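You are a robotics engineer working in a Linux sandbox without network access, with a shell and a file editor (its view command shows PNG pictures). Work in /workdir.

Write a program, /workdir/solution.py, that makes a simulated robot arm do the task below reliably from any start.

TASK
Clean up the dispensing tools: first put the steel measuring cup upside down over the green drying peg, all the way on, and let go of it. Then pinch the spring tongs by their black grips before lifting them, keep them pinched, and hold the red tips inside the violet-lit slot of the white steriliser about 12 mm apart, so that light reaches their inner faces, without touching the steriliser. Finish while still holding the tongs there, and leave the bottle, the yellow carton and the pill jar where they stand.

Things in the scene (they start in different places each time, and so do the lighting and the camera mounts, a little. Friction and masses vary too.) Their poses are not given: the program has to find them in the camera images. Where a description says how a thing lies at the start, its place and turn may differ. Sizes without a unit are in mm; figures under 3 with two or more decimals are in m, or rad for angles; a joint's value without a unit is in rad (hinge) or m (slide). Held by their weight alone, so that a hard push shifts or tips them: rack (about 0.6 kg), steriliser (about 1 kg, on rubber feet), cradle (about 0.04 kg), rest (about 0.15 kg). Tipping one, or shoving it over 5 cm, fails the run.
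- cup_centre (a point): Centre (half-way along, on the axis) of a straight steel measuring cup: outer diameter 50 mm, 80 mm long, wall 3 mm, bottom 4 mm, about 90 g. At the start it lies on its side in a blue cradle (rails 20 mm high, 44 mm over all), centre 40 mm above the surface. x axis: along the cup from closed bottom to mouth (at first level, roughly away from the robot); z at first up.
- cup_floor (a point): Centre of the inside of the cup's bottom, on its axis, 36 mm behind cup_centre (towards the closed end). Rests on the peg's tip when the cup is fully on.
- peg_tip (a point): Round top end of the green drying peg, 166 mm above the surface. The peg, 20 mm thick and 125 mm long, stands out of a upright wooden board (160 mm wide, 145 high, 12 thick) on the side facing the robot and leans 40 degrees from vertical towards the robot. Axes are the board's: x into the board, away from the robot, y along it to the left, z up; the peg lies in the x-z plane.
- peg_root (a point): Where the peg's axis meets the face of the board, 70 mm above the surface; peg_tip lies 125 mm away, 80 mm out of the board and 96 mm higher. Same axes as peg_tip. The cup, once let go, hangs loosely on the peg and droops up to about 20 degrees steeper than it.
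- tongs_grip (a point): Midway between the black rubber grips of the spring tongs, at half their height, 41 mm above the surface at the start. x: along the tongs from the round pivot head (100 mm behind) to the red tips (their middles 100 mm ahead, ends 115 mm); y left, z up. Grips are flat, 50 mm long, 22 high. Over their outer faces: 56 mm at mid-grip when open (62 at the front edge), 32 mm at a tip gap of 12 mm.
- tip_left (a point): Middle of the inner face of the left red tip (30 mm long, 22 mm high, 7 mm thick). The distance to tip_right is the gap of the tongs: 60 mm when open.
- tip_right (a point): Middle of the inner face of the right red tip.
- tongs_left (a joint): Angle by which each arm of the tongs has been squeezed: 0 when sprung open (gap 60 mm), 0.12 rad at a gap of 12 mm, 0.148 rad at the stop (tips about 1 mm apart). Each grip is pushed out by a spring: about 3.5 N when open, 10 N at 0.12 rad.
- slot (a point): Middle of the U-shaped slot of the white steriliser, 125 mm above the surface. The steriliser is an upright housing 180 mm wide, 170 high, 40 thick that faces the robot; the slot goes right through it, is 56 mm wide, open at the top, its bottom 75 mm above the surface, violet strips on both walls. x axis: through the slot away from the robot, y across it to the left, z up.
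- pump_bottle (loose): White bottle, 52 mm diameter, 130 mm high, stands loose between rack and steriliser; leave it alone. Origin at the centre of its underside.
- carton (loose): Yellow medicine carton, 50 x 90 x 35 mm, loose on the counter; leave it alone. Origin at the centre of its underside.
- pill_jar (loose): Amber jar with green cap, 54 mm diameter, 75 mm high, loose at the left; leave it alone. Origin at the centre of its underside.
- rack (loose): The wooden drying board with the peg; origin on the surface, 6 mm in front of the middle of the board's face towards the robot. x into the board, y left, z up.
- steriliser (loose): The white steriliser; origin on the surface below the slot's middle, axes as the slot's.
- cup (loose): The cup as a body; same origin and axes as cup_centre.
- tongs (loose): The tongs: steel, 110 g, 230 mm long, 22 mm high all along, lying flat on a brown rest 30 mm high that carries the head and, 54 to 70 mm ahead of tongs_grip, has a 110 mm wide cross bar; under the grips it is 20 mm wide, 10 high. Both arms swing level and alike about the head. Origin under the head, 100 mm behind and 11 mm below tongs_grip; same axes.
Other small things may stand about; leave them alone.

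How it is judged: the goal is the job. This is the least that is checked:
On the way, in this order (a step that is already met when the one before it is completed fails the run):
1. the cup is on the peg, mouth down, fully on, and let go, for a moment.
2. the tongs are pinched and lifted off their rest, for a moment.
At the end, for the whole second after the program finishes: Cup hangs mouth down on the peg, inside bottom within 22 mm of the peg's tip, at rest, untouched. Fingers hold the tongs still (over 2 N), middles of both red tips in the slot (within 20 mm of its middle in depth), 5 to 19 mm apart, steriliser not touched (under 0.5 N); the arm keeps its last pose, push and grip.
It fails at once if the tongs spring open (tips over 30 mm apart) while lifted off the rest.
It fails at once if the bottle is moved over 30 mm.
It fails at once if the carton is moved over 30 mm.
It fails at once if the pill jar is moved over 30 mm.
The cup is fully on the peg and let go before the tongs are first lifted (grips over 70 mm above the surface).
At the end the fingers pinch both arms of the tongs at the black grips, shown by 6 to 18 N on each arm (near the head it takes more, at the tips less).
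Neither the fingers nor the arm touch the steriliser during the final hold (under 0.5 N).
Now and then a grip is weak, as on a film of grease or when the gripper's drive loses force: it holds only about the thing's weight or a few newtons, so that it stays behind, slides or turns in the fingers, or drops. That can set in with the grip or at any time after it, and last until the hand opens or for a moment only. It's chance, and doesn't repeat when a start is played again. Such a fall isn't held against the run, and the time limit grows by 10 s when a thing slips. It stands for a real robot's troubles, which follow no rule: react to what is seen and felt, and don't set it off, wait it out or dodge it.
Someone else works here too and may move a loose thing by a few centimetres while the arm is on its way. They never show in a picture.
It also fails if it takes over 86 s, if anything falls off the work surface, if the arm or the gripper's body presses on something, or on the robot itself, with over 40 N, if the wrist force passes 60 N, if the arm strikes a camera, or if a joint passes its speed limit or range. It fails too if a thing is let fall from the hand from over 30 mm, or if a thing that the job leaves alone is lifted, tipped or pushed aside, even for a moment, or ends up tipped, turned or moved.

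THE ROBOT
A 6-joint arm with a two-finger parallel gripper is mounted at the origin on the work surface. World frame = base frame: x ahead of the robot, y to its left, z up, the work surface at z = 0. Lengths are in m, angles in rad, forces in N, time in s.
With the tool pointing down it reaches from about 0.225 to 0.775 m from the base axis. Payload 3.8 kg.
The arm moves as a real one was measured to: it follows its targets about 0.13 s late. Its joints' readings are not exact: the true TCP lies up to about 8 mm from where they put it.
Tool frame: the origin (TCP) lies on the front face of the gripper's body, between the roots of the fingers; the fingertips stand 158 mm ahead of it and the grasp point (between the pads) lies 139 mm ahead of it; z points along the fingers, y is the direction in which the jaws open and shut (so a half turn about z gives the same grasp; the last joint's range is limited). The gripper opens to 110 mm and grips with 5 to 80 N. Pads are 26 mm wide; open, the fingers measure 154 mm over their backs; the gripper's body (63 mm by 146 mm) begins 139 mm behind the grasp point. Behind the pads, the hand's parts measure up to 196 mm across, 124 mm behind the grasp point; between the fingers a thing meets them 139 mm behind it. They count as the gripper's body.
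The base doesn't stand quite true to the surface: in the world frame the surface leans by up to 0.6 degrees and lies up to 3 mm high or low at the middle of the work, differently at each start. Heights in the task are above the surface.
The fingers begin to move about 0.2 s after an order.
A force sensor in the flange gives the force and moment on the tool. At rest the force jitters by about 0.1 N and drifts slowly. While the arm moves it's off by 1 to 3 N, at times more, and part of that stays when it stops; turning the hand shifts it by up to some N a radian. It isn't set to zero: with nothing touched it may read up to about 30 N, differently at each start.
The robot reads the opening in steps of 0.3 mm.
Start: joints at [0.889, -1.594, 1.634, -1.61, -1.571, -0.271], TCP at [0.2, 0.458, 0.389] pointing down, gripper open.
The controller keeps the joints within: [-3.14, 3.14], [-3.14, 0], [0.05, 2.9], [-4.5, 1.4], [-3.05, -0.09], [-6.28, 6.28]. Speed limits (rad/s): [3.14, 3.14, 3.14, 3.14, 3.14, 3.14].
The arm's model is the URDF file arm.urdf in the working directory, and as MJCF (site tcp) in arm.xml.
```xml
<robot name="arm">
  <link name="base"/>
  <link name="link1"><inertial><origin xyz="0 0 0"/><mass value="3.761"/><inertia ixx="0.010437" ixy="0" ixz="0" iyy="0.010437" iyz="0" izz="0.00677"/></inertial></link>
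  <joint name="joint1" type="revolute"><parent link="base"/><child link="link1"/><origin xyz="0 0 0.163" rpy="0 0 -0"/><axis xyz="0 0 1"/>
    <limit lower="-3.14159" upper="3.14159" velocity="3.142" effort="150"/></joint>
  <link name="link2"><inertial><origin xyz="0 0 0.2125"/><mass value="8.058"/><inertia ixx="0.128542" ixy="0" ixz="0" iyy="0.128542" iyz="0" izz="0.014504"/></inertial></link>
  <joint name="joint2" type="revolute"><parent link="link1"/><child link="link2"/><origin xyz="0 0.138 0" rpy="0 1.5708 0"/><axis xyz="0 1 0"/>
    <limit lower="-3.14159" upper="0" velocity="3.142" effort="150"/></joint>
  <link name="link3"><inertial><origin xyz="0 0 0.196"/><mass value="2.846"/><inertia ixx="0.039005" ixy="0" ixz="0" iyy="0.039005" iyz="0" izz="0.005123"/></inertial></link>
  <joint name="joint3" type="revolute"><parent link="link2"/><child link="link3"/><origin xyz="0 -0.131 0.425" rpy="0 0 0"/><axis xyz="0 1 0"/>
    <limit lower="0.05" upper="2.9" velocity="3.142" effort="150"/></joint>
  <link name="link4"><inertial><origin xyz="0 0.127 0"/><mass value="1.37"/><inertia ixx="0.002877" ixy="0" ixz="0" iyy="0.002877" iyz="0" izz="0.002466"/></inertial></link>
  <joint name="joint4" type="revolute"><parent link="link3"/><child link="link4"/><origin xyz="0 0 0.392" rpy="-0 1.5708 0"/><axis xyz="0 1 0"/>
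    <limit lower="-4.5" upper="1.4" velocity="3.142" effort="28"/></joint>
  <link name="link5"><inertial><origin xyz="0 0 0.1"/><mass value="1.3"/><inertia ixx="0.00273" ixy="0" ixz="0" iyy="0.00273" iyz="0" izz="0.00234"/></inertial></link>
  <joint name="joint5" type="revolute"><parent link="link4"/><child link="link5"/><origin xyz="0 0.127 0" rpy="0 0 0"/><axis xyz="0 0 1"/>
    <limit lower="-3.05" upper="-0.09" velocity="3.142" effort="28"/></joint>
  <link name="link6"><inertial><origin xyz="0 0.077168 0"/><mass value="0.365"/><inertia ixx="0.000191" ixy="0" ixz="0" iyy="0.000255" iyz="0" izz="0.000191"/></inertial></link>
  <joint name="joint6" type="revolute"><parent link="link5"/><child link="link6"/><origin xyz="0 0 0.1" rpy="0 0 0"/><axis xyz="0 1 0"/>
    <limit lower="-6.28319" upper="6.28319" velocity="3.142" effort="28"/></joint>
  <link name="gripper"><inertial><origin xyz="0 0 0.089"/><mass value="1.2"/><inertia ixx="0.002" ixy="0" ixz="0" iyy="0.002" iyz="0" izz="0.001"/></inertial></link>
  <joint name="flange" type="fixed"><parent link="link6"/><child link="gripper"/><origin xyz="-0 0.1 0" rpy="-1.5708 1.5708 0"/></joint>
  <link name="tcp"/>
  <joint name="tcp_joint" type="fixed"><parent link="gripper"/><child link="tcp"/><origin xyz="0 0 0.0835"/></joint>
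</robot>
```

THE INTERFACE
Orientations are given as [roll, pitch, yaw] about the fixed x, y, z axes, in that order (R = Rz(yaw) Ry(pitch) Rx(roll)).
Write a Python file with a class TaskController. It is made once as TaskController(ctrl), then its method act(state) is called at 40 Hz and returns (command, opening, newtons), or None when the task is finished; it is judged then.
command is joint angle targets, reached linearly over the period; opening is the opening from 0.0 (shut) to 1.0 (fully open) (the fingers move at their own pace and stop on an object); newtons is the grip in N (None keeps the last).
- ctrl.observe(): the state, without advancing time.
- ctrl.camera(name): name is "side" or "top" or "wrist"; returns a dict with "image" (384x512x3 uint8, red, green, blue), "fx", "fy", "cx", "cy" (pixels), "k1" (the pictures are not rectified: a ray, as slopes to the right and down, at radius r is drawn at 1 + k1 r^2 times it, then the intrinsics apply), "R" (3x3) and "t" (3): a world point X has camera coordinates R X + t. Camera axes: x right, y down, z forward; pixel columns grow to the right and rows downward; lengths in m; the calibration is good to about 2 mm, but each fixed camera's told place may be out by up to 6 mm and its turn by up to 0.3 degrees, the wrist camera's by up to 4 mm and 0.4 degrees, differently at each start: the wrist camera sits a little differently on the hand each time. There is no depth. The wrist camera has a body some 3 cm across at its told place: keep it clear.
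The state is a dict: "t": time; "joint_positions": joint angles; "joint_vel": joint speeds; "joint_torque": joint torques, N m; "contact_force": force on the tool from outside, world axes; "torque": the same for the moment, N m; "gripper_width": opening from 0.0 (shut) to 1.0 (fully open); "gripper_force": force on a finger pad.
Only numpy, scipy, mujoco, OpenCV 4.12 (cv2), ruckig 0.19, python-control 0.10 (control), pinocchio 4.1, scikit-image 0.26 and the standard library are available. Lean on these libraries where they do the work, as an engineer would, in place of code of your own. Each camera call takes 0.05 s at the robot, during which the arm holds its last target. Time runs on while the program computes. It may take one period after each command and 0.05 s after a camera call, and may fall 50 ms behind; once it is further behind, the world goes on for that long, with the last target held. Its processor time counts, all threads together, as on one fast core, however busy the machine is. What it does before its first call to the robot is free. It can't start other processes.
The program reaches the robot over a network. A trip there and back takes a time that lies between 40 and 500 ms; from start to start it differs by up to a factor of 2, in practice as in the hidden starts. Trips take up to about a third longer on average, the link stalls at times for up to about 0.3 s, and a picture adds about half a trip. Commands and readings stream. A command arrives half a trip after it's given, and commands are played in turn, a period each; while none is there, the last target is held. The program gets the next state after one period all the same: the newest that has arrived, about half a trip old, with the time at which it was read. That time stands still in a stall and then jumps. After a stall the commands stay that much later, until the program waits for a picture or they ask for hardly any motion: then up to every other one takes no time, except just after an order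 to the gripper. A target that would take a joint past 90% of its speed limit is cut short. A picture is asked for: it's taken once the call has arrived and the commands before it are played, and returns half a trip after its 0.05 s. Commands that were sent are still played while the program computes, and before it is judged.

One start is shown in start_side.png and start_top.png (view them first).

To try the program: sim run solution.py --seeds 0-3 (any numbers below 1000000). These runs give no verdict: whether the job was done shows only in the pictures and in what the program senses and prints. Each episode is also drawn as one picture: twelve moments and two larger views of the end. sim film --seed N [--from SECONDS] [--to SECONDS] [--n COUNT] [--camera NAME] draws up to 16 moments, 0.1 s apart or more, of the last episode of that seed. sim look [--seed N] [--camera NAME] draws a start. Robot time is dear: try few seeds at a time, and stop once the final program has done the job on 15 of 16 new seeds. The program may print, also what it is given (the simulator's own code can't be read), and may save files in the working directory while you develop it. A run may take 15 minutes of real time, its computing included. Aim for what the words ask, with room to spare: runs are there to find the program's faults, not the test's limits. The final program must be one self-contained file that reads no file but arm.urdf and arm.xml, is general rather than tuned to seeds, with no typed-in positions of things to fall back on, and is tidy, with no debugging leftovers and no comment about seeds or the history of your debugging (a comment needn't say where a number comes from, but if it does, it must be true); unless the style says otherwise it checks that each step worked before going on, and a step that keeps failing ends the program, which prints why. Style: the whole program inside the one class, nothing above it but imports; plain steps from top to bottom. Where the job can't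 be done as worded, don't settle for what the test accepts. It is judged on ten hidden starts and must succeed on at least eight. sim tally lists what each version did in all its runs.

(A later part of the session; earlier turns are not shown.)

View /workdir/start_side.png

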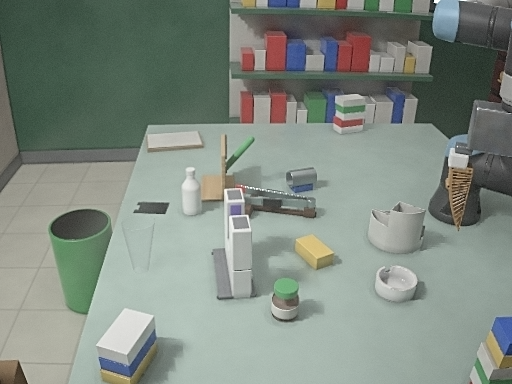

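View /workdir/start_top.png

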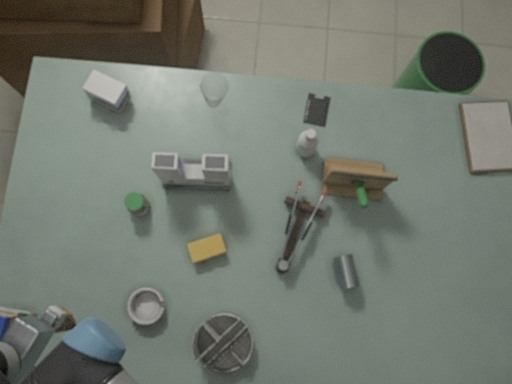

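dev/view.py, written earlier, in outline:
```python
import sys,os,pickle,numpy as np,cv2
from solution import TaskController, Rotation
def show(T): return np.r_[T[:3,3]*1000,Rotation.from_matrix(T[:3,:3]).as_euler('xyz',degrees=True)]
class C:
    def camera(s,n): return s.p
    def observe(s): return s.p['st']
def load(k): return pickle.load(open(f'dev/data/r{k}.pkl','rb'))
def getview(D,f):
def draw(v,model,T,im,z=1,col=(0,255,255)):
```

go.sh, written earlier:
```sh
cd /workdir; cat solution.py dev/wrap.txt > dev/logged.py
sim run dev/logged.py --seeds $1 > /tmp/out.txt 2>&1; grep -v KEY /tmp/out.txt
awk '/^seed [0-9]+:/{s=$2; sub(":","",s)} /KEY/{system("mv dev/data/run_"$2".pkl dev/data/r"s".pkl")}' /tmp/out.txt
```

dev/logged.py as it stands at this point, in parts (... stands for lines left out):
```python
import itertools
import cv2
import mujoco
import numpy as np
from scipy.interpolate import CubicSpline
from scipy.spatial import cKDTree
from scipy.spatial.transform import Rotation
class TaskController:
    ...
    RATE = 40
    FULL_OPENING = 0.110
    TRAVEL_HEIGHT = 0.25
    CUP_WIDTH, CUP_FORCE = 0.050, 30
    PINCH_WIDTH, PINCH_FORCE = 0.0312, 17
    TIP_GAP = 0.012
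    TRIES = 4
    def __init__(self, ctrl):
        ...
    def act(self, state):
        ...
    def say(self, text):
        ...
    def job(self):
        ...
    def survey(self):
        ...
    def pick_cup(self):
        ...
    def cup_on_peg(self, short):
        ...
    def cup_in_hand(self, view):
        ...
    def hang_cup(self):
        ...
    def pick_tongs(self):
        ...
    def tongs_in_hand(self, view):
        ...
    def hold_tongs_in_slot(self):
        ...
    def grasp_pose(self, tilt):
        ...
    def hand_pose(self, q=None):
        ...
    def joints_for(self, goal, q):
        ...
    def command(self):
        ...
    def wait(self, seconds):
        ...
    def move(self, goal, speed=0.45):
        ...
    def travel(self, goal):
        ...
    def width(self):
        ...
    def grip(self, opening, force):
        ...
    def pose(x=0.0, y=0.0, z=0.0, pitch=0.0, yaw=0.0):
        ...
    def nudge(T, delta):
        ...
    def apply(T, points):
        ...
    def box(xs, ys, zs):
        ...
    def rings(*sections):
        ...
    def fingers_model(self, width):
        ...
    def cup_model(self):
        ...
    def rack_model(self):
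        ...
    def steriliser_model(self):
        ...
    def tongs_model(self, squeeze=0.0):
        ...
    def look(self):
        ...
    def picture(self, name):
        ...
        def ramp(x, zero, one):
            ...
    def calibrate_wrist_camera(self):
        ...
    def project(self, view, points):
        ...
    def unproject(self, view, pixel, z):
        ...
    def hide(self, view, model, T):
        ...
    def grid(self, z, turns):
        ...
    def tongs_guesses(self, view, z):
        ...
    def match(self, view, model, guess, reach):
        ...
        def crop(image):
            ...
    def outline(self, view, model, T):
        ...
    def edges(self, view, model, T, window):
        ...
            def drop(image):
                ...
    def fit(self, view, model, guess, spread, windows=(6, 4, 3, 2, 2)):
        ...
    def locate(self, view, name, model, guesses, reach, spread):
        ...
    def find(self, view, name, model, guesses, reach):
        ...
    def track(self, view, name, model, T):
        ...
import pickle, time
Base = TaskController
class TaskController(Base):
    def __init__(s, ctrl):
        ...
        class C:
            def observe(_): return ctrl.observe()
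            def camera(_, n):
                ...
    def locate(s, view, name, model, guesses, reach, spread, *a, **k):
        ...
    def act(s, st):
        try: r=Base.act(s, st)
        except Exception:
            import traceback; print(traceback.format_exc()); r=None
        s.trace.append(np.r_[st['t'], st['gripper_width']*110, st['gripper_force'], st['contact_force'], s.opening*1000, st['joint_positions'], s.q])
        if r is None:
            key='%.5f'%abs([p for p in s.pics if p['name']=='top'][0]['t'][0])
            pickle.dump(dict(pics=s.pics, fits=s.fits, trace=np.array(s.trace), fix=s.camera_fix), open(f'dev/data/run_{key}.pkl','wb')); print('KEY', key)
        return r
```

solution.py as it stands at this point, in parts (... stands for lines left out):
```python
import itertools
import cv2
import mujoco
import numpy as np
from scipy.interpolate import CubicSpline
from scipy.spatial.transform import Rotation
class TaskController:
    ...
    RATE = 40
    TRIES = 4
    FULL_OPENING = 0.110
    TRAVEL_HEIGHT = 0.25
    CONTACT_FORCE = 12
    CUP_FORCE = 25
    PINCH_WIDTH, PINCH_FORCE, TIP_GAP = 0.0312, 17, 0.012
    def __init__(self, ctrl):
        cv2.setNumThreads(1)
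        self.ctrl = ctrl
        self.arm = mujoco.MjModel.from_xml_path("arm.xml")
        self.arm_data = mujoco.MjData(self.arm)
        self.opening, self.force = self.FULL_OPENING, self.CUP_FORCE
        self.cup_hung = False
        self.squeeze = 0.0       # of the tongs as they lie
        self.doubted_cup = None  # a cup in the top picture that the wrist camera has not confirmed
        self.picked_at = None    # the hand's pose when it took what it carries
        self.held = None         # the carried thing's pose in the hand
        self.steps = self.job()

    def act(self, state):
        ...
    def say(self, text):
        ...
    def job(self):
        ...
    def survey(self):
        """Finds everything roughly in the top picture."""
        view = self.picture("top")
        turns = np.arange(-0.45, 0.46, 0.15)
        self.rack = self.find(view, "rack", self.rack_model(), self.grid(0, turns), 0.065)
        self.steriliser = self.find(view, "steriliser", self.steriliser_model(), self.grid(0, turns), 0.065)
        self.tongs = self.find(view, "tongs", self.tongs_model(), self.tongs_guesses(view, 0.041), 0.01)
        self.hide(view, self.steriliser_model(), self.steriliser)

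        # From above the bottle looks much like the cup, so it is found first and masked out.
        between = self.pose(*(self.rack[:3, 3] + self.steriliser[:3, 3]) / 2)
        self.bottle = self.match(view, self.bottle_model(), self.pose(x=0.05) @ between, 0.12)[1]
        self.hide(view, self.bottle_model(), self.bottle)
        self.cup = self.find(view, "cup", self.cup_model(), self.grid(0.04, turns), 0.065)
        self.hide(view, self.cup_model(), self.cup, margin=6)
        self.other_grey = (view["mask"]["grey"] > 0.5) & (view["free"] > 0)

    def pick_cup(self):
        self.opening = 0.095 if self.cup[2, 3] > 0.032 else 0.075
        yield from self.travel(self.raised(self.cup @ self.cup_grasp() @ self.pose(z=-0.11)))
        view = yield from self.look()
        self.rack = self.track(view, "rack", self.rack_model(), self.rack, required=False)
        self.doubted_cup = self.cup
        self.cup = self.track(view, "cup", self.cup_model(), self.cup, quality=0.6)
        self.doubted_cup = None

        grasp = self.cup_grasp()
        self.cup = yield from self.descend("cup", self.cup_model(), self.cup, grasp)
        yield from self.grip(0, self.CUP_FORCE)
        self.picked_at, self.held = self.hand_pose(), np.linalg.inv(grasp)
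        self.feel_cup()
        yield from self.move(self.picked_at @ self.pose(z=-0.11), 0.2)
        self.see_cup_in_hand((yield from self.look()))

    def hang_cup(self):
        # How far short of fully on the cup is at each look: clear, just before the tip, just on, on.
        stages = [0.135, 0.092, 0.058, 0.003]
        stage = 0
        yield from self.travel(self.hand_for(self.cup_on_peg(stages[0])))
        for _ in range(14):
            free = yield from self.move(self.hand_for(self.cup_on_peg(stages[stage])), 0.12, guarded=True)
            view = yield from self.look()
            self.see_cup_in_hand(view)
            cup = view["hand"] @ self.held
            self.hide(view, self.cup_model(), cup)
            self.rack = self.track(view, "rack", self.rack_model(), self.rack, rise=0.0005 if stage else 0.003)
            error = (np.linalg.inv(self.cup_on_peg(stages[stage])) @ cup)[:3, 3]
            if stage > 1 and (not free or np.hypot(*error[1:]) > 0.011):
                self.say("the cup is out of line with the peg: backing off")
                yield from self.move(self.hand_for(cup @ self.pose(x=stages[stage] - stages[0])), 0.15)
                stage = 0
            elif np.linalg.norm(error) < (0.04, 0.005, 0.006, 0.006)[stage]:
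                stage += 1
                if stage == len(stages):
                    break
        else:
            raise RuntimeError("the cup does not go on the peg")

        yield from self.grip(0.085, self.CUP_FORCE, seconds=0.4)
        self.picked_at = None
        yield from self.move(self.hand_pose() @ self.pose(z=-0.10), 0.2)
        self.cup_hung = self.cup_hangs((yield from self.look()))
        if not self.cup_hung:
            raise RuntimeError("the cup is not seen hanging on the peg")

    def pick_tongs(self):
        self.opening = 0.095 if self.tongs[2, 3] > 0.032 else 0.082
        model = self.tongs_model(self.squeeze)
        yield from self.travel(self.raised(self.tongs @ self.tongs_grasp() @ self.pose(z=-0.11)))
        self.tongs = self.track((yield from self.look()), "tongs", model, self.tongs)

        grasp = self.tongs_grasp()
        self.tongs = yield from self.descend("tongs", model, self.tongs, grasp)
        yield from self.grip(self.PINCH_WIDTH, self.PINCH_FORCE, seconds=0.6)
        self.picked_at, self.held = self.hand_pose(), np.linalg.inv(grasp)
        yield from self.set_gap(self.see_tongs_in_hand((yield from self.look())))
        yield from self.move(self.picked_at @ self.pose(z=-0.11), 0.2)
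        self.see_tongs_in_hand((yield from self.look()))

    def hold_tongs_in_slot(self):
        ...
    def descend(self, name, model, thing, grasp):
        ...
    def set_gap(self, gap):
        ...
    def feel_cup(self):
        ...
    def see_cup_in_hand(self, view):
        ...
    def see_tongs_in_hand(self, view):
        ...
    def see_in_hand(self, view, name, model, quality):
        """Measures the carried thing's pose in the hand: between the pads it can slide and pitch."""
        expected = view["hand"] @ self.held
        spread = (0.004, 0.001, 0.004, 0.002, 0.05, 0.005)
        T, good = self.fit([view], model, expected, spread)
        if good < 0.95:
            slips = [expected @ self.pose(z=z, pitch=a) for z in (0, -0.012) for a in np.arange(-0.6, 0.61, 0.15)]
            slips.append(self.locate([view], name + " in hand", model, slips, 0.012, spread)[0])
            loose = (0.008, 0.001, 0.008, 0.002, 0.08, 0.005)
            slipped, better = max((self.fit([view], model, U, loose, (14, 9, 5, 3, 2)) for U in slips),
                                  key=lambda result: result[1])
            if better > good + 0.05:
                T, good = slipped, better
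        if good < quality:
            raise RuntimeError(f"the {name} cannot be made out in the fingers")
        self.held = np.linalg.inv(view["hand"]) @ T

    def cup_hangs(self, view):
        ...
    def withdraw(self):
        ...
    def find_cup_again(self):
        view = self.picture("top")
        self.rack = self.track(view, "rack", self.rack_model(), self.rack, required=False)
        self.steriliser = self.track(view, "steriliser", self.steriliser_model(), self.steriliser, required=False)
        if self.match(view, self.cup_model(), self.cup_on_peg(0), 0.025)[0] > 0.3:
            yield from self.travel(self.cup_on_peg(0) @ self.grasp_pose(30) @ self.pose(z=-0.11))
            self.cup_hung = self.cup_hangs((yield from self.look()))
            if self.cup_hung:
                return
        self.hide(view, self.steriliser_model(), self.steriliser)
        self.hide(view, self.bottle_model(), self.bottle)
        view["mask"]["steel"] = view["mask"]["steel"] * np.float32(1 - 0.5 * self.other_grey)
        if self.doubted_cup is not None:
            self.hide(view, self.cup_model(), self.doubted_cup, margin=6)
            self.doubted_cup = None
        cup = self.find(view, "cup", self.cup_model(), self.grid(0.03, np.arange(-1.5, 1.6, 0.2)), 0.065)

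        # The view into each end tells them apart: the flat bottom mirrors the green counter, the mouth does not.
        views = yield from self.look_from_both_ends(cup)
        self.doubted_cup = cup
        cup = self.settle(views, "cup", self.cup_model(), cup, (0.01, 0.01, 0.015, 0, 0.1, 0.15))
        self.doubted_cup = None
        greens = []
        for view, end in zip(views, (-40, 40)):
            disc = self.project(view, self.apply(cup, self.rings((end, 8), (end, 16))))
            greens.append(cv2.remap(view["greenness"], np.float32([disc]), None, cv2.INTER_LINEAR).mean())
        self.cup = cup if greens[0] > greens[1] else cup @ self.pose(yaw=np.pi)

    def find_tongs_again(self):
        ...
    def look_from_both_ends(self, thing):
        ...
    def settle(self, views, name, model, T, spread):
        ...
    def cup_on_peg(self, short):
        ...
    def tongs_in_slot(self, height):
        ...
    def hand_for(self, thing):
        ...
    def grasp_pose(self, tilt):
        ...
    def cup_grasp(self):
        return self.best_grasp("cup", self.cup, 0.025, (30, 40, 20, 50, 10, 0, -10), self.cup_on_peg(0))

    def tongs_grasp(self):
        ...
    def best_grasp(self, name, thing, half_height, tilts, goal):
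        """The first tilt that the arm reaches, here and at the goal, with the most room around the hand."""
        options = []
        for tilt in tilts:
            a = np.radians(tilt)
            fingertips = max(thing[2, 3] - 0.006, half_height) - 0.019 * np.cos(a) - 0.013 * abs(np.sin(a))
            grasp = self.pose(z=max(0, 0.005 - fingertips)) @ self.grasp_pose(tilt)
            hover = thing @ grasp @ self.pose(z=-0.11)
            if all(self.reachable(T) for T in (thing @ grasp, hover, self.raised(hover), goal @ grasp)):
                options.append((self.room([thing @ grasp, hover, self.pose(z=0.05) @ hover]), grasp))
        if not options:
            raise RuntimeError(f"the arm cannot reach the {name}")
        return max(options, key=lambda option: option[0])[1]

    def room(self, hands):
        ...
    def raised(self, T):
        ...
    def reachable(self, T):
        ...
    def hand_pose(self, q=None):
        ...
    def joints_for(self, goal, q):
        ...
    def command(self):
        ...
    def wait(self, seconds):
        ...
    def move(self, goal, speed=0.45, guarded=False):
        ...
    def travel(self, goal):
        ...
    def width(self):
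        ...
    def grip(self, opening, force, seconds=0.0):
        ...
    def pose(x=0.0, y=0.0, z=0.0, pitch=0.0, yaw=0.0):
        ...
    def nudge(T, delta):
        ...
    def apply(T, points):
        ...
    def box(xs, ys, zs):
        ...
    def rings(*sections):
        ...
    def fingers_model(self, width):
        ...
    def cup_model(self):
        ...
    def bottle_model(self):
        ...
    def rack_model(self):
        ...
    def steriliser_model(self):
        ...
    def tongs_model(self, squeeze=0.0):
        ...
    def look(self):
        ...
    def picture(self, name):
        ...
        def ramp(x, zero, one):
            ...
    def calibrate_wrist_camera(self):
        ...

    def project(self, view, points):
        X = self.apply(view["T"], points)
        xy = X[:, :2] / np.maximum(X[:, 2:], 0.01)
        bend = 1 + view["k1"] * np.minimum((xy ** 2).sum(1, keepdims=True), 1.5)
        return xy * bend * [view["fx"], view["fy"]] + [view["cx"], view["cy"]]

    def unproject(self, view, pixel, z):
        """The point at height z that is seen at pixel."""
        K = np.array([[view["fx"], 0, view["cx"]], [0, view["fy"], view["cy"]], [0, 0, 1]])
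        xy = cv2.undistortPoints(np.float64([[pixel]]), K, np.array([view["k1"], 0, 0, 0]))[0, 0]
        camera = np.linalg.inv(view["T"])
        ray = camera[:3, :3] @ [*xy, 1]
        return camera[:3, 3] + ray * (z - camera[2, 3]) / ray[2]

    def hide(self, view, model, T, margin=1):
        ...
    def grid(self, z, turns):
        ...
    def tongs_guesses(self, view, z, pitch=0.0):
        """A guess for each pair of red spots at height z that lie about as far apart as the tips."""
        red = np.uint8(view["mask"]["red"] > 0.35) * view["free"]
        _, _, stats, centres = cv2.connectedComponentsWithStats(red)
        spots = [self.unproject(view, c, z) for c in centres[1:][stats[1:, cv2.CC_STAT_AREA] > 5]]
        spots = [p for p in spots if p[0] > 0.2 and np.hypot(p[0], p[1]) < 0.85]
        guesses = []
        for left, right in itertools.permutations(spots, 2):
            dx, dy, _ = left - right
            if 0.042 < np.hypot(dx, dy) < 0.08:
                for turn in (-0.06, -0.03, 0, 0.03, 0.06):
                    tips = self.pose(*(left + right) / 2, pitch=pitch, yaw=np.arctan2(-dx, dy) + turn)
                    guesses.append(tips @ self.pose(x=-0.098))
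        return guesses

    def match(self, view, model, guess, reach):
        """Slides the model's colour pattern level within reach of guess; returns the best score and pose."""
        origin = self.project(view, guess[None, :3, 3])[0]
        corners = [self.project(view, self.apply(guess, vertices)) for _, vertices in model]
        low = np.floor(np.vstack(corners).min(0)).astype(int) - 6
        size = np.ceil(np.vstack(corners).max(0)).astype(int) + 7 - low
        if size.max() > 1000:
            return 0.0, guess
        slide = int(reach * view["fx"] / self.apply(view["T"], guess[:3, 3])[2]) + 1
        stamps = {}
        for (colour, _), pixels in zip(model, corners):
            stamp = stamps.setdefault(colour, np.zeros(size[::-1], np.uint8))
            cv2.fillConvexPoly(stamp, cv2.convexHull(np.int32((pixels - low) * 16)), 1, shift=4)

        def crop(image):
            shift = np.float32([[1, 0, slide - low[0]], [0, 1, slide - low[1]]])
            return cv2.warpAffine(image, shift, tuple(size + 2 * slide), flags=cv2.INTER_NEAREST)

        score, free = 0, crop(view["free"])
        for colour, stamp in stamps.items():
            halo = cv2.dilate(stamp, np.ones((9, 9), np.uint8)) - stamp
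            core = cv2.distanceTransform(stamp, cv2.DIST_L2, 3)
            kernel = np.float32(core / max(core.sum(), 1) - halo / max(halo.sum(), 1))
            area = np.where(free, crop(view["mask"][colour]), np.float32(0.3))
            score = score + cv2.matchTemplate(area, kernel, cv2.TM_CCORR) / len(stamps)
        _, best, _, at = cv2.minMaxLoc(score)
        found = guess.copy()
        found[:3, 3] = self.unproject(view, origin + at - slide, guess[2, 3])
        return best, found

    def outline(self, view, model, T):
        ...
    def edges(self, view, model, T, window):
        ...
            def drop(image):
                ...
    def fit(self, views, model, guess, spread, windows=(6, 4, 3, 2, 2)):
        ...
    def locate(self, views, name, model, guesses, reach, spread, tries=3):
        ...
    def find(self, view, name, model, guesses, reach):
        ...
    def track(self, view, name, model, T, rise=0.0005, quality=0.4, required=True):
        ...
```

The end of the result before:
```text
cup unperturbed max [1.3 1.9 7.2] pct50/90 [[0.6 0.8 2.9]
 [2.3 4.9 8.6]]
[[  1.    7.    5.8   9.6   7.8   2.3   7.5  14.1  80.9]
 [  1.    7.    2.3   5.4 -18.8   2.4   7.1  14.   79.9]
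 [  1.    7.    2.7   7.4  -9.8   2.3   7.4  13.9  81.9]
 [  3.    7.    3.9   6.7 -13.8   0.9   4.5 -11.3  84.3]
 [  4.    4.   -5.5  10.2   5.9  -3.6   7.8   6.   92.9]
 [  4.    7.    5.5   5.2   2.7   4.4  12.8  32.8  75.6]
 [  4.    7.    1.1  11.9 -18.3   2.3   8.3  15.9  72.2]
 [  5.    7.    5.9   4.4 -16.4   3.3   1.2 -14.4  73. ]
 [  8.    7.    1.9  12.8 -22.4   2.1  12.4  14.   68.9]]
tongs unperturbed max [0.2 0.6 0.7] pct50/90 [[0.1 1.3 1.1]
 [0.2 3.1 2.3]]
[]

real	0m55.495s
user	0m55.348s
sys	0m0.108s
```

```bash
cd /workdir; sed -i 's/if good < 0.95:/if good < 0.92:/; s/better > good + 0.05/better > good + 0.1/' solution.py; mkdir -p dev/data/old; cp dev/data/r?.pkl dev/data/old/; bash dev/go.sh 7; bash dev/go.sh 9-13; for k in 7 9 10 11 12 13; do echo == $k; python dev/view.py $k | grep -v "in hand"; done
```

```text
seed 7: ran (19.7 s, 2.38 s of it while the program computed)
  peaks (forces smoothed over 0.04 s; joint_speed as a share of its limit): {'wrist_N': 2.75, 'joint_speed': 0.41}
  printed:
     18.3 s  the cup hangs on the peg
    Traceback (most recent call last):
      File "/workdir/dev/logged.py", line 809, in act
        try: r=Base.act(s, st)
               ~~~~~~~~^^^^^^^
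      File "/workdir/dev/logged.py", line 44, in act
        return next(self.steps, None)
      File "/workdir/dev/logged.py", line 80, in job
        yield from self.pick_tongs()
      File "/workdir/dev/logged.py", line 157, in pick_tongs
        yield from self.travel(self.raised(self.tongs @ self.tongs_grasp() @ self.pose(z=-0.11)))
                                                        ~~~~~~~~~~~~~~~~^^
      File "/workdir/dev/logged.py", line 368, in tongs_grasp
        return self.best_grasp("tongs", self.tongs, 0.011, tilts, self.tongs_in_slot(0.125))
               ~~~~~~~~~~~~~~~^^^^^^^^^^^^^^^^^^^^^^^^^^^^^^^^^^^^^^^^^^^^^^^^^^^^^^^^^^^^^^
      File "/workdir/dev/logged.py", line 379, in best_grasp
        options.append((self.room([thing @ grasp, hover, self.pose(z=0.05) @ hover]), grasp))
                        ~~~~~~~~~^^^^^^^^^^^^^^^^^^^^^^^^^^^^^^^^^^^^^^^^^^^^^^^^^^^
      File "/workdir/dev/logged.py", line 387, in room
        (self.bottle, self.bottle_model())] + self.cup_hung * [(self.cup_on_peg(0), self.cup_model())]
                                              ~~~~~~~~~~~~~~^~~~~~~~~~~~~~~~~~~~~~~~~~~~~~~~~~~~~~~~~~
    TypeError: can't multiply sequence by non-int of type 'numpy.bool'
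    
seed 7 drawn, picture: /workdir/pics/film_18_7.png
1 run
seed 9: ran (21.3 s, 2.3 s of it while the program computed)
  peaks (forces smoothed over 0.04 s; joint_speed as a share of its limit): {'wrist_N': 3.26, 'joint_speed': 0.44}; upsets: ['rack was moved 22 mm at 7.3 s']
  printed:
     19.8 s  the cup hangs on the peg
    Traceback (most recent call last):
      File "/workdir/dev/logged.py", line 809, in act
        try: r=Base.act(s, st)
               ~~~~~~~~^^^^^^^
      File "/workdir/dev/logged.py", line 44, in act
        return next(self.steps, None)
      File "/workdir/dev/logged.py", line 80, in job
        yield from self.pick_tongs()
      File "/workdir/dev/logged.py", line 157, in pick_tongs
        yield from self.travel(self.raised(self.tongs @ self.tongs_grasp() @ self.pose(z=-0.11)))
                                                        ~~~~~~~~~~~~~~~~^^
      File "/workdir/dev/logged.py", line 368, in tongs_grasp
        return self.best_grasp("tongs", self.tongs, 0.011, tilts, self.tongs_in_slot(0.125))
               ~~~~~~~~~~~~~~~^^^^^^^^^^^^^^^^^^^^^^^^^^^^^^^^^^^^^^^^^^^^^^^^^^^^^^^^^^^^^^
      File "/workdir/dev/logged.py", line 379, in best_grasp
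        options.append((self.room([thing @ grasp, hover, self.pose(z=0.05) @ hover]), grasp))
                        ~~~~~~~~~^^^^^^^^^^^^^^^^^^^^^^^^^^^^^^^^^^^^^^^^^^^^^^^^^^^
      File "/workdir/dev/logged.py", line 387, in room
        (self.bottle, self.bottle_model())] + self.cup_hung * [(self.cup_on_peg(0), self.cup_model())]
                                              ~~~~~~~~~~~~~~^~~~~~~~~~~~~~~~~~~~~~~~~~~~~~~~~~~~~~~~~~
    TypeError: can't multiply sequence by non-int of type 'numpy.bool'
    
seed 10: ran (22.07 s, 1.36 s of it while the program computed)
  peaks (forces smoothed over 0.04 s; joint_speed as a share of its limit): {'wrist_N': 3.28, 'joint_speed': 0.46}
  printed:
     20.6 s  the cup hangs on the peg
    Traceback (most recent call last):
      File "/workdir/dev/logged.py", line 809, in act
        try: r=Base.act(s, st)
               ~~~~~~~~^^^^^^^
      File "/workdir/dev/logged.py", line 44, in act
        return next(self.steps, None)
      File "/workdir/dev/logged.py", line 80, in job
        yield from self.pick_tongs()
      File "/workdir/dev/logged.py", line 157, in pick_tongs
        yield from self.travel(self.raised(self.tongs @ self.tongs_grasp() @ self.pose(z=-0.11)))
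                                                        ~~~~~~~~~~~~~~~~^^
      File "/workdir/dev/logged.py", line 368, in tongs_grasp
        return self.best_grasp("tongs", self.tongs, 0.011, tilts, self.tongs_in_slot(0.125))
               ~~~~~~~~~~~~~~~^^^^^^^^^^^^^^^^^^^^^^^^^^^^^^^^^^^^^^^^^^^^^^^^^^^^^^^^^^^^^^
      File "/workdir/dev/logged.py", line 379, in best_grasp
        options.append((self.room([thing @ grasp, hover, self.pose(z=0.05) @ hover]), grasp))
                        ~~~~~~~~~^^^^^^^^^^^^^^^^^^^^^^^^^^^^^^^^^^^^^^^^^^^^^^^^^^^
      File "/workdir/dev/logged.py", line 387, in room
        (self.bottle, self.bottle_model())] + self.cup_hung * [(self.cup_on_peg(0), self.cup_model())]
                                              ~~~~~~~~~~~~~~^~~~~~~~~~~~~~~~~~~~~~~~~~~~~~~~~~~~~~~~~~
    TypeError: can't multiply sequence by non-int of type 'numpy.bool'
    
seed 11: ran (21.64 s, 1.38 s of it while the program computed)
  peaks (forces smoothed over 0.04 s; joint_speed as a share of its limit): {'wrist_N': 2.88, 'joint_speed': 0.42}
  printed:
     20.2 s  the cup hangs on the peg
    Traceback (most recent call last):
      File "/workdir/dev/logged.py", line 809, in act
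        try: r=Base.act(s, st)
               ~~~~~~~~^^^^^^^
      File "/workdir/dev/logged.py", line 44, in act
        return next(self.steps, None)
      File "/workdir/dev/logged.py", line 80, in job
        yield from self.pick_tongs()
      File "/workdir/dev/logged.py", line 157, in pick_tongs
        yield from self.travel(self.raised(self.tongs @ self.tongs_grasp() @ self.pose(z=-0.11)))
                                                        ~~~~~~~~~~~~~~~~^^
      File "/workdir/dev/logged.py", line 368, in tongs_grasp
        return self.best_grasp("tongs", self.tongs, 0.011, tilts, self.tongs_in_slot(0.125))
               ~~~~~~~~~~~~~~~^^^^^^^^^^^^^^^^^^^^^^^^^^^^^^^^^^^^^^^^^^^^^^^^^^^^^^^^^^^^^^
      File "/workdir/dev/logged.py", line 379, in best_grasp
        options.append((self.room([thing @ grasp, hover, self.pose(z=0.05) @ hover]), grasp))
                        ~~~~~~~~~^^^^^^^^^^^^^^^^^^^^^^^^^^^^^^^^^^^^^^^^^^^^^^^^^^^
      File "/workdir/dev/logged.py", line 387, in room
        (self.bottle, self.bottle_model())] + self.cup_hung * [(self.cup_on_peg(0), self.cup_model())]
                                              ~~~~~~~~~~~~~~^~~~~~~~~~~~~~~~~~~~~~~~~~~~~~~~~~~~~~~~~~
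    TypeError: can't multiply sequence by non-int of type 'numpy.bool'
    
seed 12: ran (28.47 s, 2.33 s of it while the program computed)
  peaks (forces smoothed over 0.04 s; joint_speed as a share of its limit): {'wrist_N': 3.29, 'joint_speed': 0.46}
  printed:
     18.5 s  the arm cannot reach [ 0.659 -0.175  0.234]
     27.0 s  the cup hangs on the peg
    Traceback (most recent call last):
      File "/workdir/dev/logged.py", line 809, in act
        try: r=Base.act(s, st)
               ~~~~~~~~^^^^^^^
      File "/workdir/dev/logged.py", line 44, in act
        return next(self.steps, None)
      File "/workdir/dev/logged.py", line 80, in job
        yield from self.pick_tongs()
      File "/workdir/dev/logged.py", line 157, in pick_tongs
        yield from self.travel(self.raised(self.tongs @ self.tongs_grasp() @ self.pose(z=-0.11)))
                                                        ~~~~~~~~~~~~~~~~^^
      File "/workdir/dev/logged.py", line 368, in tongs_grasp
        return self.best_grasp("tongs", self.tongs, 0.011, tilts, self.tongs_in_slot(0.125))
               ~~~~~~~~~~~~~~~^^^^^^^^^^^^^^^^^^^^^^^^^^^^^^^^^^^^^^^^^^^^^^^^^^^^^^^^^^^^^^
      File "/workdir/dev/logged.py", line 379, in best_grasp
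        options.append((self.room([thing @ grasp, hover, self.pose(z=0.05) @ hover]), grasp))
                        ~~~~~~~~~^^^^^^^^^^^^^^^^^^^^^^^^^^^^^^^^^^^^^^^^^^^^^^^^^^^
      File "/workdir/dev/logged.py", line 387, in room
        (self.bottle, self.bottle_model())] + self.cup_hung * [(self.cup_on_peg(0), self.cup_model())]
                                              ~~~~~~~~~~~~~~^~~~~~~~~~~~~~~~~~~~~~~~~~~~~~~~~~~~~~~~~~
    TypeError: can't multiply sequence by non-int of type 'numpy.bool'
    
seed 13: ran (19.0 s, 1.62 s of it while the program computed)
  peaks (forces smoothed over 0.04 s; joint_speed as a share of its limit): {'wrist_N': 2.68, 'joint_speed': 0.39}; upsets: ['rack was moved 32 mm at 10.4 s']
  printed:
     17.5 s  the cup hangs on the peg
    Traceback (most recent call last):
      File "/workdir/dev/logged.py", line 809, in act
        try: r=Base.act(s, st)
               ~~~~~~~~^^^^^^^
      File "/workdir/dev/logged.py", line 44, in act
        return next(self.steps, None)
      File "/workdir/dev/logged.py", line 80, in job
        yield from self.pick_tongs()
      File "/workdir/dev/logged.py", line 157, in pick_tongs
        yield from self.travel(self.raised(self.tongs @ self.tongs_grasp() @ self.pose(z=-0.11)))
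                                                        ~~~~~~~~~~~~~~~~^^
      File "/workdir/dev/logged.py", line 368, in tongs_grasp
        return self.best_grasp("tongs", self.tongs, 0.011, tilts, self.tongs_in_slot(0.125))
               ~~~~~~~~~~~~~~~^^^^^^^^^^^^^^^^^^^^^^^^^^^^^^^^^^^^^^^^^^^^^^^^^^^^^^^^^^^^^^
      File "/workdir/dev/logged.py", line 379, in best_grasp
        options.append((self.room([thing @ grasp, hover, self.pose(z=0.05) @ hover]), grasp))
                        ~~~~~~~~~^^^^^^^^^^^^^^^^^^^^^^^^^^^^^^^^^^^^^^^^^^^^^^^^^^^
      File "/workdir/dev/logged.py", line 387, in room
        (self.bottle, self.bottle_model())] + self.cup_hung * [(self.cup_on_peg(0), self.cup_model())]
                                              ~~~~~~~~~~~~~~^~~~~~~~~~~~~~~~~~~~~~~~~~~~~~~~~~~~~~~~~~
    TypeError: can't multiply sequence by non-int of type 'numpy.bool'
    
seed 9 drawn, picture: /workdir/pics/film_23_9.png
seed 10 drawn, picture: /workdir/pics/film_23_10.png
seed 11 drawn, picture: /workdir/pics/film_23_11.png
seed 12 drawn, picture: /workdir/pics/film_23_12.png
seed 13 drawn, picture: /workdir/pics/film_23_13.png
5 run
== 7
1 t0.4 w110.0 F0.0 rack [ 645.8 -184.8    0.     0.     0.    -8.5] q0.92 s0.74 cpu0.70
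1 t0.4 w110.0 F0.0 steriliser [672.2 224.8   0.    0.    0.    6.7] q0.84 s0.66 cpu0.71
1 t0.4 w110.0 F0.0 tongs [541.2  -6.8  41.    0.    0.   -5.5] q0.86 s0.54 cpu0.35
1 t0.4 w110.0 F0.0 cup [474.2 188.5  40.    0.    0.  -13.5] q0.79 s0.75 cpu0.12
2 t3.9 w95.0 F0.0 rack [ 658.9 -191.1    0.1    0.     0.    -9.3] q0.84 s0.61 cpu0.06
2 t3.9 w95.0 F0.0 cup [482.3 188.6  40.    0.    0.  -10.5] q0.82 s0.79 cpu0.02
3 t5.5 w95.0 F0.0 cup [482.7 189.3  40.2   0.    0.  -10.2] q0.84 s0.80 cpu0.04
4 t8.9 w47.7 F25.0 cup held hand [-2.2  0.   1.9 -0.   0.4 -0. ] q0.91 s0.00 cpu0.00
5 t11.9 w47.7 F25.0 cup held hand [-0.   0.4 -0.7 -0.  -0.2  0. ] q0.94 s0.00 cpu0.00
5 t11.9 w47.7 F25.0 rack [ 648.4 -187.4    1.4    0.     0.    -8.4] q0.77 s0.60 cpu0.13
6 t13.0 w47.7 F25.0 cup held hand [ 0.2  0.5  0.2 -0.  -1.  -0. ] q0.97 s0.00 cpu0.00
6 t13.0 w47.7 F25.0 rack [ 650.5 -187.9    1.6    0.     0.    -8.5] q0.67 s0.63 cpu0.11
7 t14.0 w47.7 F25.0 cup held hand [-0.  -0.  -1.2 -0.  -0.   0. ] q0.95 s0.00 cpu0.00
7 t14.0 w47.7 F25.0 rack [ 650.5 -188.     1.6    0.     0.    -8.4] q0.83 s0.62 cpu0.11
8 t15.4 w47.7 F25.0 cup held hand [ 0.8 -0.6  4.9  0.  -0.8 -0. ] q0.88 s0.00 cpu0.00
8 t15.4 w47.7 F25.0 rack [ 650.  -188.1    1.5    0.     0.    -8.3] q0.59 s0.45 cpu0.17
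9 t18.3 w85.1 F0.0 rack [ 650.1 -188.6    1.4    0.     0.    -8.3] q0.51 s0.47 cpu0.12
9 t18.3 w85.1 F0.0 hung cup [ 582.5 -178.8  127.2    0.    52.4   -8.3] q0.90 s0.77 cpu0.02
== 9
1 t0.5 w110.0 F0.0 rack [ 692.6 -179.8    0.     0.     0.     4.1] q0.92 s0.82 cpu0.56
1 t0.5 w110.0 F0.0 steriliser [645.2 236.2   0.    0.    0.    7. ] q0.87 s0.67 cpu0.58
1 t0.5 w110.0 F0.0 tongs [543.1 -30.7  41.    0.    0.  -12.1] q0.85 s0.42 cpu0.26
1 t0.5 w110.0 F0.0 cup [ 525.9 -184.7   40.     0.     0.   -16.1] q0.77 s0.79 cpu0.11
2 t5.1 w95.0 F0.0 rack [ 694.  -187.5    0.2    0.     0.     3.1] q0.81 s0.72 cpu0.05
2 t5.1 w95.0 F0.0 cup [ 523.  -200.3   40.     0.     0.   -15.5] q0.73 s0.82 cpu0.02
3 t6.8 w95.0 F0.0 cup [ 523.3 -197.8   39.4    0.     0.   -15.7] q0.68 s0.84 cpu0.03
4 t10.3 w47.7 F25.0 cup held hand [-2.2  0.   0.8  0.  -1.1  0. ] q0.89 s0.00 cpu0.00
5 t13.3 w47.7 F25.0 cup held hand [ 0.3 -0.   1.   0.   0.1  0. ] q1.00 s0.00 cpu0.00
5 t13.3 w47.7 F25.0 rack [ 672.  -196.3    2.2    0.     0.     2.9] q0.74 s0.64 cpu0.10
6 t14.4 w47.7 F25.0 cup held hand [-0.4 -0.4  0.5  0.  -0.8 -0. ] q0.97 s0.00 cpu0.00
6 t14.4 w47.7 F25.0 rack [ 671.9 -196.9    2.2    0.     0.     2.1] q0.68 s0.62 cpu0.10
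7 t15.4 w47.7 F25.0 cup held hand [ 0.1  0.2  0.  -0.  -0.4  0. ] q0.92 s0.00 cpu0.00
7 t15.4 w47.7 F25.0 rack [ 673.3 -195.9    2.4    0.     0.     3.4] q0.77 s0.60 cpu0.11
8 t16.9 w47.7 F25.0 cup held hand [ 0.9  0.1  2.9  0.   0.9 -0. ] q0.87 s0.00 cpu0.00
8 t16.9 w47.7 F25.0 rack [ 672.9 -197.     2.6    0.     0.     3.3] q0.69 s0.46 cpu0.12
9 t19.8 w85.1 F0.0 rack [ 673.5 -197.1    2.4    0.     0.     3.2] q0.52 s0.48 cpu0.14
9 t19.8 w85.1 F0.0 hung cup [ 608.3 -199.4  133.8    0.3   45.     3.7] q0.94 s0.54 cpu0.03
== 10
1 t0.5 w110.0 F0.0 rack [635.5 165.    0.    0.    0.   -5. ] q0.91 s0.72 cpu0.41
1 t0.5 w110.0 F0.0 steriliser [ 674.3 -231.2    0.     0.     0.     5.7] q0.99 s0.71 cpu0.40
1 t0.5 w110.0 F0.0 tongs [512.  -41.3  41.    0.    0.  -10.7] q0.90 s0.57 cpu0.13
1 t0.5 w110.0 F0.0 cup [ 440.2 -154.    40.     0.     0.    -1.7] q0.90 s0.84 cpu0.12
2 t4.3 w95.0 F0.0 rack [636.2 162.    0.1   0.    0.   -4. ] q0.90 s0.51 cpu0.08
2 t4.3 w95.0 F0.0 cup [ 442.8 -163.6   40.     0.     0.     3.5] q0.85 s0.89 cpu0.03
3 t6.2 w95.0 F0.0 cup [ 443.2 -161.9   38.5    0.     0.     1. ] q0.74 s0.92 cpu0.02
4 t9.8 w47.7 F25.0 cup held hand [-1.6  0.4  1.4 -0.  -0.1  0. ] q0.97 s0.00 cpu0.00
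5 t13.6 w47.7 F25.0 cup held hand [-1.1 -0.6  0.   0.   3.9  0. ] q0.96 s0.00 cpu0.00
5 t13.6 w47.7 F25.0 rack [640.  166.    0.8   0.    0.   -4.1] q0.90 s0.53 cpu0.14
6 t15.0 w47.7 F25.0 cup held hand [-0.1 -0.   0.6  0.  -0.3 -0. ] q0.98 s0.00 cpu0.00
6 t15.0 w47.7 F25.0 rack [642.9 165.    1.    0.    0.   -4.1] q0.67 s0.70 cpu0.12
7 t16.1 w47.7 F25.0 cup held hand [ 0.4  0.7 -1.9  0.   1.  -0. ] q0.96 s0.00 cpu0.00
7 t16.1 w47.7 F25.0 rack [642.7 164.6   1.2   0.    0.   -4. ] q0.83 s0.67 cpu0.10
8 t17.6 w47.7 F25.0 cup held hand [ 0.5  0.   1.9 -0.   2.1 -0.1] q0.88 s0.00 cpu0.00
8 t17.6 w47.7 F25.0 rack [641.7 164.6   1.2   0.    0.   -4. ] q0.78 s0.47 cpu0.11
9 t20.6 w85.1 F0.0 rack [642.3 164.1   1.2   0.    0.   -4. ] q0.69 s0.47 cpu0.08
9 t20.6 w85.1 F0.0 hung cup [575.6 167.7 129.7  -1.8  57.3  -6.2] q0.95 s0.73 cpu0.02
== 11
1 t0.5 w110.0 F0.0 rack [590.7 168.    0.    0.    0.   -4.7] q0.97 s0.72 cpu0.52
1 t0.5 w110.0 F0.0 steriliser [ 611.5 -241.3    0.     0.     0.    -6.2] q0.94 s0.74 cpu0.58
1 t0.5 w110.0 F0.0 tongs [534.7 -31.7  41.    0.    0.   14.1] q0.89 s0.48 cpu0.10
1 t0.5 w110.0 F0.0 cup [ 493.1 -175.5   40.     0.     0.    13.7] q0.90 s0.86 cpu0.11
2 t4.7 w95.0 F0.0 rack [596.4 158.5  -0.1   0.    0.   -4.4] q0.83 s0.62 cpu0.06
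2 t4.7 w95.0 F0.0 cup [ 499.5 -184.7   40.     0.     0.     8.4] q0.86 s0.85 cpu0.02
3 t6.4 w95.0 F0.0 cup [ 499.6 -182.7   39.     0.     0.     8.6] q0.78 s0.85 cpu0.03
4 t9.9 w47.7 F25.0 cup held hand [ 0.7  0.6 -1.4  0.   0.4  0.1] q0.97 s0.00 cpu0.00
5 t13.3 w47.7 F25.0 cup held hand [ 0.3 -0.1  0.5  0.  -1.   0. ] q0.95 s0.00 cpu0.00
5 t13.3 w47.7 F25.0 rack [602.9 168.9  -1.5   0.    0.   -4.1] q0.92 s0.52 cpu0.13
6 t14.6 w47.7 F25.0 cup held hand [ 0.1  0.   1.  -0.  -0.3 -0. ] q0.97 s0.00 cpu0.00
6 t14.6 w47.7 F25.0 rack [604.8 168.2  -1.3   0.    0.   -4.1] q0.69 s0.64 cpu0.11
7 t15.8 w47.7 F25.0 cup held hand [-0.   0.1 -0.8 -0.  -0.3 -0. ] q0.93 s0.00 cpu0.00
7 t15.8 w47.7 F25.0 rack [604.9 167.6  -1.2   0.    0.   -4.2] q0.87 s0.63 cpu0.13
8 t17.2 w47.7 F25.0 cup held hand [-0.1  0.1  1.5 -0.   0.4 -0. ] q0.91 s0.00 cpu0.00
8 t17.2 w47.7 F25.0 rack [604.1 166.9  -1.6   0.    0.   -4.3] q0.82 s0.48 cpu0.13
9 t20.2 w85.1 F0.0 rack [604.5 166.2  -1.7   0.    0.   -4.1] q0.68 s0.46 cpu0.07
9 t20.2 w85.1 F0.0 hung cup [540.3 171.8 130.9  -0.2  45.5  -4.5] q0.95 s0.56 cpu0.02
== 12
1 t0.7 w110.0 F0.0 rack [ 671.6 -169.7    0.     0.     0.    -4. ] q0.91 s0.69 cpu0.60
1 t0.7 w110.0 F0.0 steriliser [625.2 284.    0.    0.    0.   -6.9] q0.91 s0.75 cpu0.60
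1 t0.7 w110.0 F0.0 tongs [524.1  11.4  41.    0.    0.    7.9] q0.83 s0.42 cpu0.16
1 t0.7 w110.0 F0.0 cup [523.4 179.7  40.    0.    0.   -9.2] q0.60 s0.78 cpu0.12
2 t4.2 w95.0 F0.0 rack [ 684.1 -181.7    0.1    0.     0.    -4.4] q0.86 s0.58 cpu0.08
2 t4.2 w95.0 F0.0 cup [527.2 187.8  40.    0.    0.   -6.6] q0.81 s0.74 cpu0.03
3 t6.0 w95.0 F0.0 cup [526.7 187.9  40.8   0.    0.   -6.6] q0.79 s0.79 cpu0.02
4 t9.8 w46.6 F25.0 cup held hand [-1.8 -0.1  1.3 -0.  -1.6  0. ] q0.98 s0.00 cpu0.00
5 t12.8 w46.6 F25.0 cup held hand [ 0.2  0.2  0.1 -0.  -2.1  0. ] q0.95 s0.00 cpu0.00
5 t12.8 w46.6 F25.0 rack [ 674.3 -175.8    4.8    0.     0.    -4.4] q0.86 s0.56 cpu0.10
6 t14.0 w46.6 F25.0 cup held hand [ 0.6 -0.1 -0.9 -0.  -1.9  0.1] q0.98 s0.00 cpu0.00
6 t14.0 w46.6 F25.0 rack [ 675.4 -175.5    5.     0.     0.    -3.8] q0.61 s0.56 cpu0.13
7 t15.2 w46.6 F25.0 cup held hand [-0.1  0.   0.6 -0.  -0.3 -0. ] q0.91 s0.00 cpu0.00
7 t15.2 w46.6 F25.0 rack [ 675.  -175.7    5.2    0.     0.    -3.9] q0.75 s0.53 cpu0.15
8 t16.8 w46.6 F25.0 cup held hand [ 0.3  0.2 -0.1 -0.  -0.4 -0. ] q0.86 s0.00 cpu0.00
8 t16.8 w46.6 F25.0 rack [ 674.6 -176.7    5.8    0.     0.    -4.3] q0.65 s0.39 cpu0.20
9 t22.7 w85.1 F0.0 rack [ 670.  -167.9    5.8    0.     0.    -3.8] q0.69 s0.33 cpu0.05
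9 t22.7 w85.1 F0.0 steriliser [625.2 284.3  -0.    0.    0.   -6.9] q0.90 s0.74 cpu0.07
10 t27.0 w85.1 F0.0 rack [ 675.1 -176.9    5.7    0.     0.    -4.1] q0.68 s0.46 cpu0.08
10 t27.0 w85.1 F0.0 hung cup [ 609.7 -171.5  136.3   -0.3   47.1   -4.6] q0.94 s0.58 cpu0.02
== 13
1 t0.4 w110.0 F0.0 rack [ 620.1 -183.4    0.     0.     0.    -4.5] q0.95 s0.79 cpu0.68
1 t0.4 w110.0 F0.0 steriliser [654.4 230.5   0.    0.    0.   -8.6] q0.78 s0.65 cpu0.71
1 t0.4 w110.0 F0.0 tongs [535.   39.3  41.    0.    0.   -9.3] q0.86 s0.42 cpu0.20
1 t0.4 w110.0 F0.0 cup [453.2 175.5  40.    0.    0.   -7.9] q0.64 s0.68 cpu0.16
2 t3.2 w95.0 F0.0 rack [ 629.2 -195.5    0.1    0.     0.    -5.9] q0.88 s0.64 cpu0.09
2 t3.2 w95.0 F0.0 cup [453.9 168.7  40.    0.    0.   -8.2] q0.84 s0.62 cpu0.03
3 t4.9 w95.0 F0.0 cup [452.5 170.4  41.7   0.    0.   -8.3] q0.87 s0.61 cpu0.03
4 t8.2 w47.7 F25.0 cup held hand [-0.6  0.1  0.3 -0.  -0.3 -0. ] q0.92 s0.00 cpu0.00
5 t11.3 w47.7 F25.0 cup held hand [-0.  -0.   1.2  0.  -0.2 -0. ] q0.97 s0.00 cpu0.00
5 t11.3 w47.7 F25.0 rack [ 602.1 -216.9    2.2    0.     0.    -4.8] q0.76 s0.63 cpu0.09
6 t12.4 w47.7 F25.0 cup held hand [-0.  -0.   0.1  0.  -0.1  0. ] q0.98 s0.00 cpu0.00
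6 t12.4 w47.7 F25.0 rack [ 602.1 -217.3    2.4    0.     0.    -5.9] q0.70 s0.62 cpu0.14
7 t13.5 w47.7 F25.0 cup held hand [-0.1  0.  -0.3  0.   0.3  0. ] q0.95 s0.00 cpu0.00
7 t13.5 w47.7 F25.0 rack [ 603.7 -216.9    2.5    0.     0.    -5. ] q0.80 s0.61 cpu0.11
8 t14.9 w47.7 F25.0 cup held hand [ 0.2 -0.1  1.1  0.   0.  -0. ] q0.93 s0.00 cpu0.00
8 t14.9 w47.7 F25.0 rack [ 602.9 -217.4    2.2    0.     0.    -5.1] q0.63 s0.49 cpu0.13
9 t17.5 w85.1 F0.0 rack [ 603.5 -217.9    2.1    0.     0.    -5.1] q0.54 s0.48 cpu0.10
9 t17.5 w85.1 F0.0 hung cup [ 538.2 -211.4  130.4    0.2   53.3   -4.9] q0.93 s0.49 cpu0.02
```

```bash
cd /workdir; python - <<'E'
s=open('solution.py').read()
def rep(a,b):
    global s
    assert a in s,a
    s=s.replace(a,b)
rep('''                  (self.bottle, self.bottle_model())] + self.cup_hung * [(self.cup_on_peg(0), self.cup_model())]
        random, points = np.random.default_rng(0), []
''','''                  (self.bottle, self.bottle_model())]
        if self.cup_hung:
            things.append((self.cup_on_peg(0), self.cup_model()))
        random, points = np.random.default_rng(0), [self.clutter]
''')
rep('''        self.other_grey = (view["mask"]["grey"] > 0.5) & (view["free"] > 0)
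''','''
        # Other grey things are kept as decoys for the cup, and as obstacles assumed 110 mm high.
        self.other_grey = np.uint8(view["mask"]["grey"] > 0.5) * view["free"]
        solid = cv2.morphologyEx(self.other_grey, cv2.MORPH_OPEN, np.ones((15, 15), np.uint8))
        self.clutter = self.unproject(view, np.argwhere(solid[::3, ::3])[:, ::-1] * 3, 0.11)
''')
a=s.index('    def unproject'); b=s.index('    def hide')
s=s[:a]+'''    def unproject(self, view, pixels, z):
        """The points at height z that are seen at the pixels."""
        if not len(pixels):
            return np.zeros((0, 3))
        K = np.array([[view["fx"], 0, view["cx"]], [0, view["fy"], view["cy"]], [0, 0, 1]])
        xy = cv2.undistortPoints(np.float64([pixels]), K, np.array([view["k1"], 0, 0, 0])).reshape(-1, 2)
        camera = np.linalg.inv(view["T"])
        rays = np.c_[xy, np.ones(len(xy))] @ camera[:3, :3].T
        return camera[:3, 3] + rays * (z - camera[2, 3]) / rays[:, 2:]

'''+s[b:]
rep('spots = [self.unproject(view, c, z) for c in centres[1:][stats[1:, cv2.CC_STAT_AREA] > 5]]','spots = self.unproject(view, centres[1:][stats[1:, cv2.CC_STAT_AREA] > 5], z)')
rep('self.unproject(view, origin + at - slide, guess[2, 3])','self.unproject(view, [origin + at - slide], guess[2, 3])[0]')
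rep('''        yield from self.move(self.hand_pose() @ self.pose(z=-0.10), 0.2)
        self.cup_hung''','''        yield from self.move(self.pose(x=-0.04, z=0.11) @ self.hand_pose(), 0.2)
        self.cup_hung''')
rep('''self.travel(self.cup_on_peg(0) @ self.grasp_pose(30) @ self.pose(z=-0.11))''','''self.travel(self.pose(x=-0.04, z=0.11) @ self.cup_on_peg(0) @ self.grasp_pose(30))''')
rep('''            if all(self.reachable(T) for T in (thing @ grasp, hover, self.raised(hover), goal @ grasp)):''','''            needed = (thing @ grasp, hover, self.raised(hover), self.pose(z=0.09) @ goal @ grasp)
            if all(self.reachable(T) for T in needed):''')
rep('(30, 40, 20, 50, 10, 0, -10)','(30, 37, 22, 45, 10, 0, -10)')
rep('''        self.picked_at, self.held = self.hand_pose(), np.linalg.inv(grasp)
''','''        self.picked_at = self.hand_pose()
        self.held = self.gripped = np.linalg.inv(grasp)
''')
rep('''        self.held = None         # the carried thing's pose in the hand
''','''        self.gripped = None      # the carried thing's pose in the hand when gripped, or after a slip
        self.held = None         # the same as last measured
''')
rep('expected = view["hand"] @ self.held','expected = view["hand"] @ self.gripped')
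rep('''                T, good = slipped, better
''','''                T, good = slipped, better
                self.gripped = np.linalg.inv(view["hand"]) @ T
''')
open('solution.py','w').write(s)
w=open('dev/wrap.txt').read()
w=w.replace("        s.trace.append(","""        if r is not None and DROP and s.picked_at is not None and (DROP[0]=='tongs')==bool(s.cup_hung) and not hasattr(s,'t0'): s.t0=st['t']
        if r is not None and hasattr(s,'t0') and DROP[1]<st['t']-s.t0<DROP[1]+DROP[3]: r=(r[0],DROP[2]/110,r[2])
        s.trace.append(""")
open('dev/wrap.txt','w').write(w)
g=open('dev/go.sh').read().replace('> dev/logged.py','> dev/logged.py; echo "DROP=${2:-None}" >> dev/logged.py')
open('dev/go.sh','w').write(g)
E
cat > dev/t8.py <<'E'
from view import *
for k in list(range(14)):
    D=load(k); c.p=D['pics'][1]; s.state=c.p['st']; s.survey(); s.opening=.095
    s.cup_hung=False; a=s.cup_grasp(); s.cup_hung=np.True_
    print(k,show(s.rack)[:2],show(s.cup)[:2],show(a)[4],show(s.tongs_grasp())[4],len(s.clutter))
for x in (.68,.7,.72,.74,.76):
    s.rack=s.pose(x,-.25); print(x,[[s.reachable(T@s.cup_on_peg(0)@s.grasp_pose(t)) for T in (np.eye(4),s.pose(z=.09),s.pose(x=-.04,z=.112))] for t in (30,37,45)])
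E
python dev/t8.py; bash dev/go.sh 12
```

```text
0 [627.8 241.4] [499.3 180.5] 30.000000000000018 15.000000000000021 3181
1 [ 659.2 -200.9] [ 485.5 -201.8] 30.000000000000018 15.000000000000021 3174
2 [679.7 234.4] [ 505.9 -200.9] 30.000000000000018 15.000000000000021 3307
3 [ 644.5 -219.1] [491.8 153.9] 30.000000000000018 15.000000000000021 3359
4 [650.5 194.2] [ 476.6 -157.4] 30.000000000000018 15.000000000000021 1081
5 [ 639.8 -161.8] [455.  163.6] 30.000000000000018 15.000000000000021 2825
6 [679.  167.7] [ 525.9 -106.1] 30.000000000000018 15.000000000000021 940
7 [ 645.8 -184.8] [474.2 188.5] 30.000000000000018 15.000000000000021 3924
8 [641.3 203.2] [520.7 108.3] 30.000000000000018 15.000000000000021 1490
9 [ 692.6 -179.8] [ 525.9 -184.7] 30.000000000000018 15.000000000000021 1809
10 [635.5 165. ] [ 440.2 -154. ] 30.000000000000018 15.000000000000021 2939
11 [590.7 168. ] [ 493.1 -175.5] 30.000000000000018 15.000000000000021 3119
12 [ 671.6 -169.7] [523.4 179.7] 30.000000000000018 15.000000000000021 3651
13 [ 620.1 -183.4] [453.2 175.5] 30.000000000000018 15.000000000000021 1688
0.68 [[True, True, True], [True, True, True], [True, True, True]]
0.7 [[True, True, True], [True, True, True], [True, True, True]]
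0.72 [[True, True, True], [True, True, True], [True, True, True]]
0.74 [[True, False, True], [True, True, True], [True, True, True]]
0.76 [[True, False, False], [True, True, True], [True, True, True]]
seed 12: ran (36.44 s, 3.3 s of it while the program computed)
  peaks (forces smoothed over 0.04 s; joint_speed as a share of its limit): {'wrist_N': 3.27, 'joint_speed': 0.45}
  printed:
     18.9 s  the cup hangs on the peg
     34.5 s  tips 11.8 mm apart, pinched with 9.7 N, [0.2 0.4 1.6] mm from the slot's middle
     34.5 s  done
seed 12 drawn, picture: /workdir/pics/film_24_12.png
1 run
```

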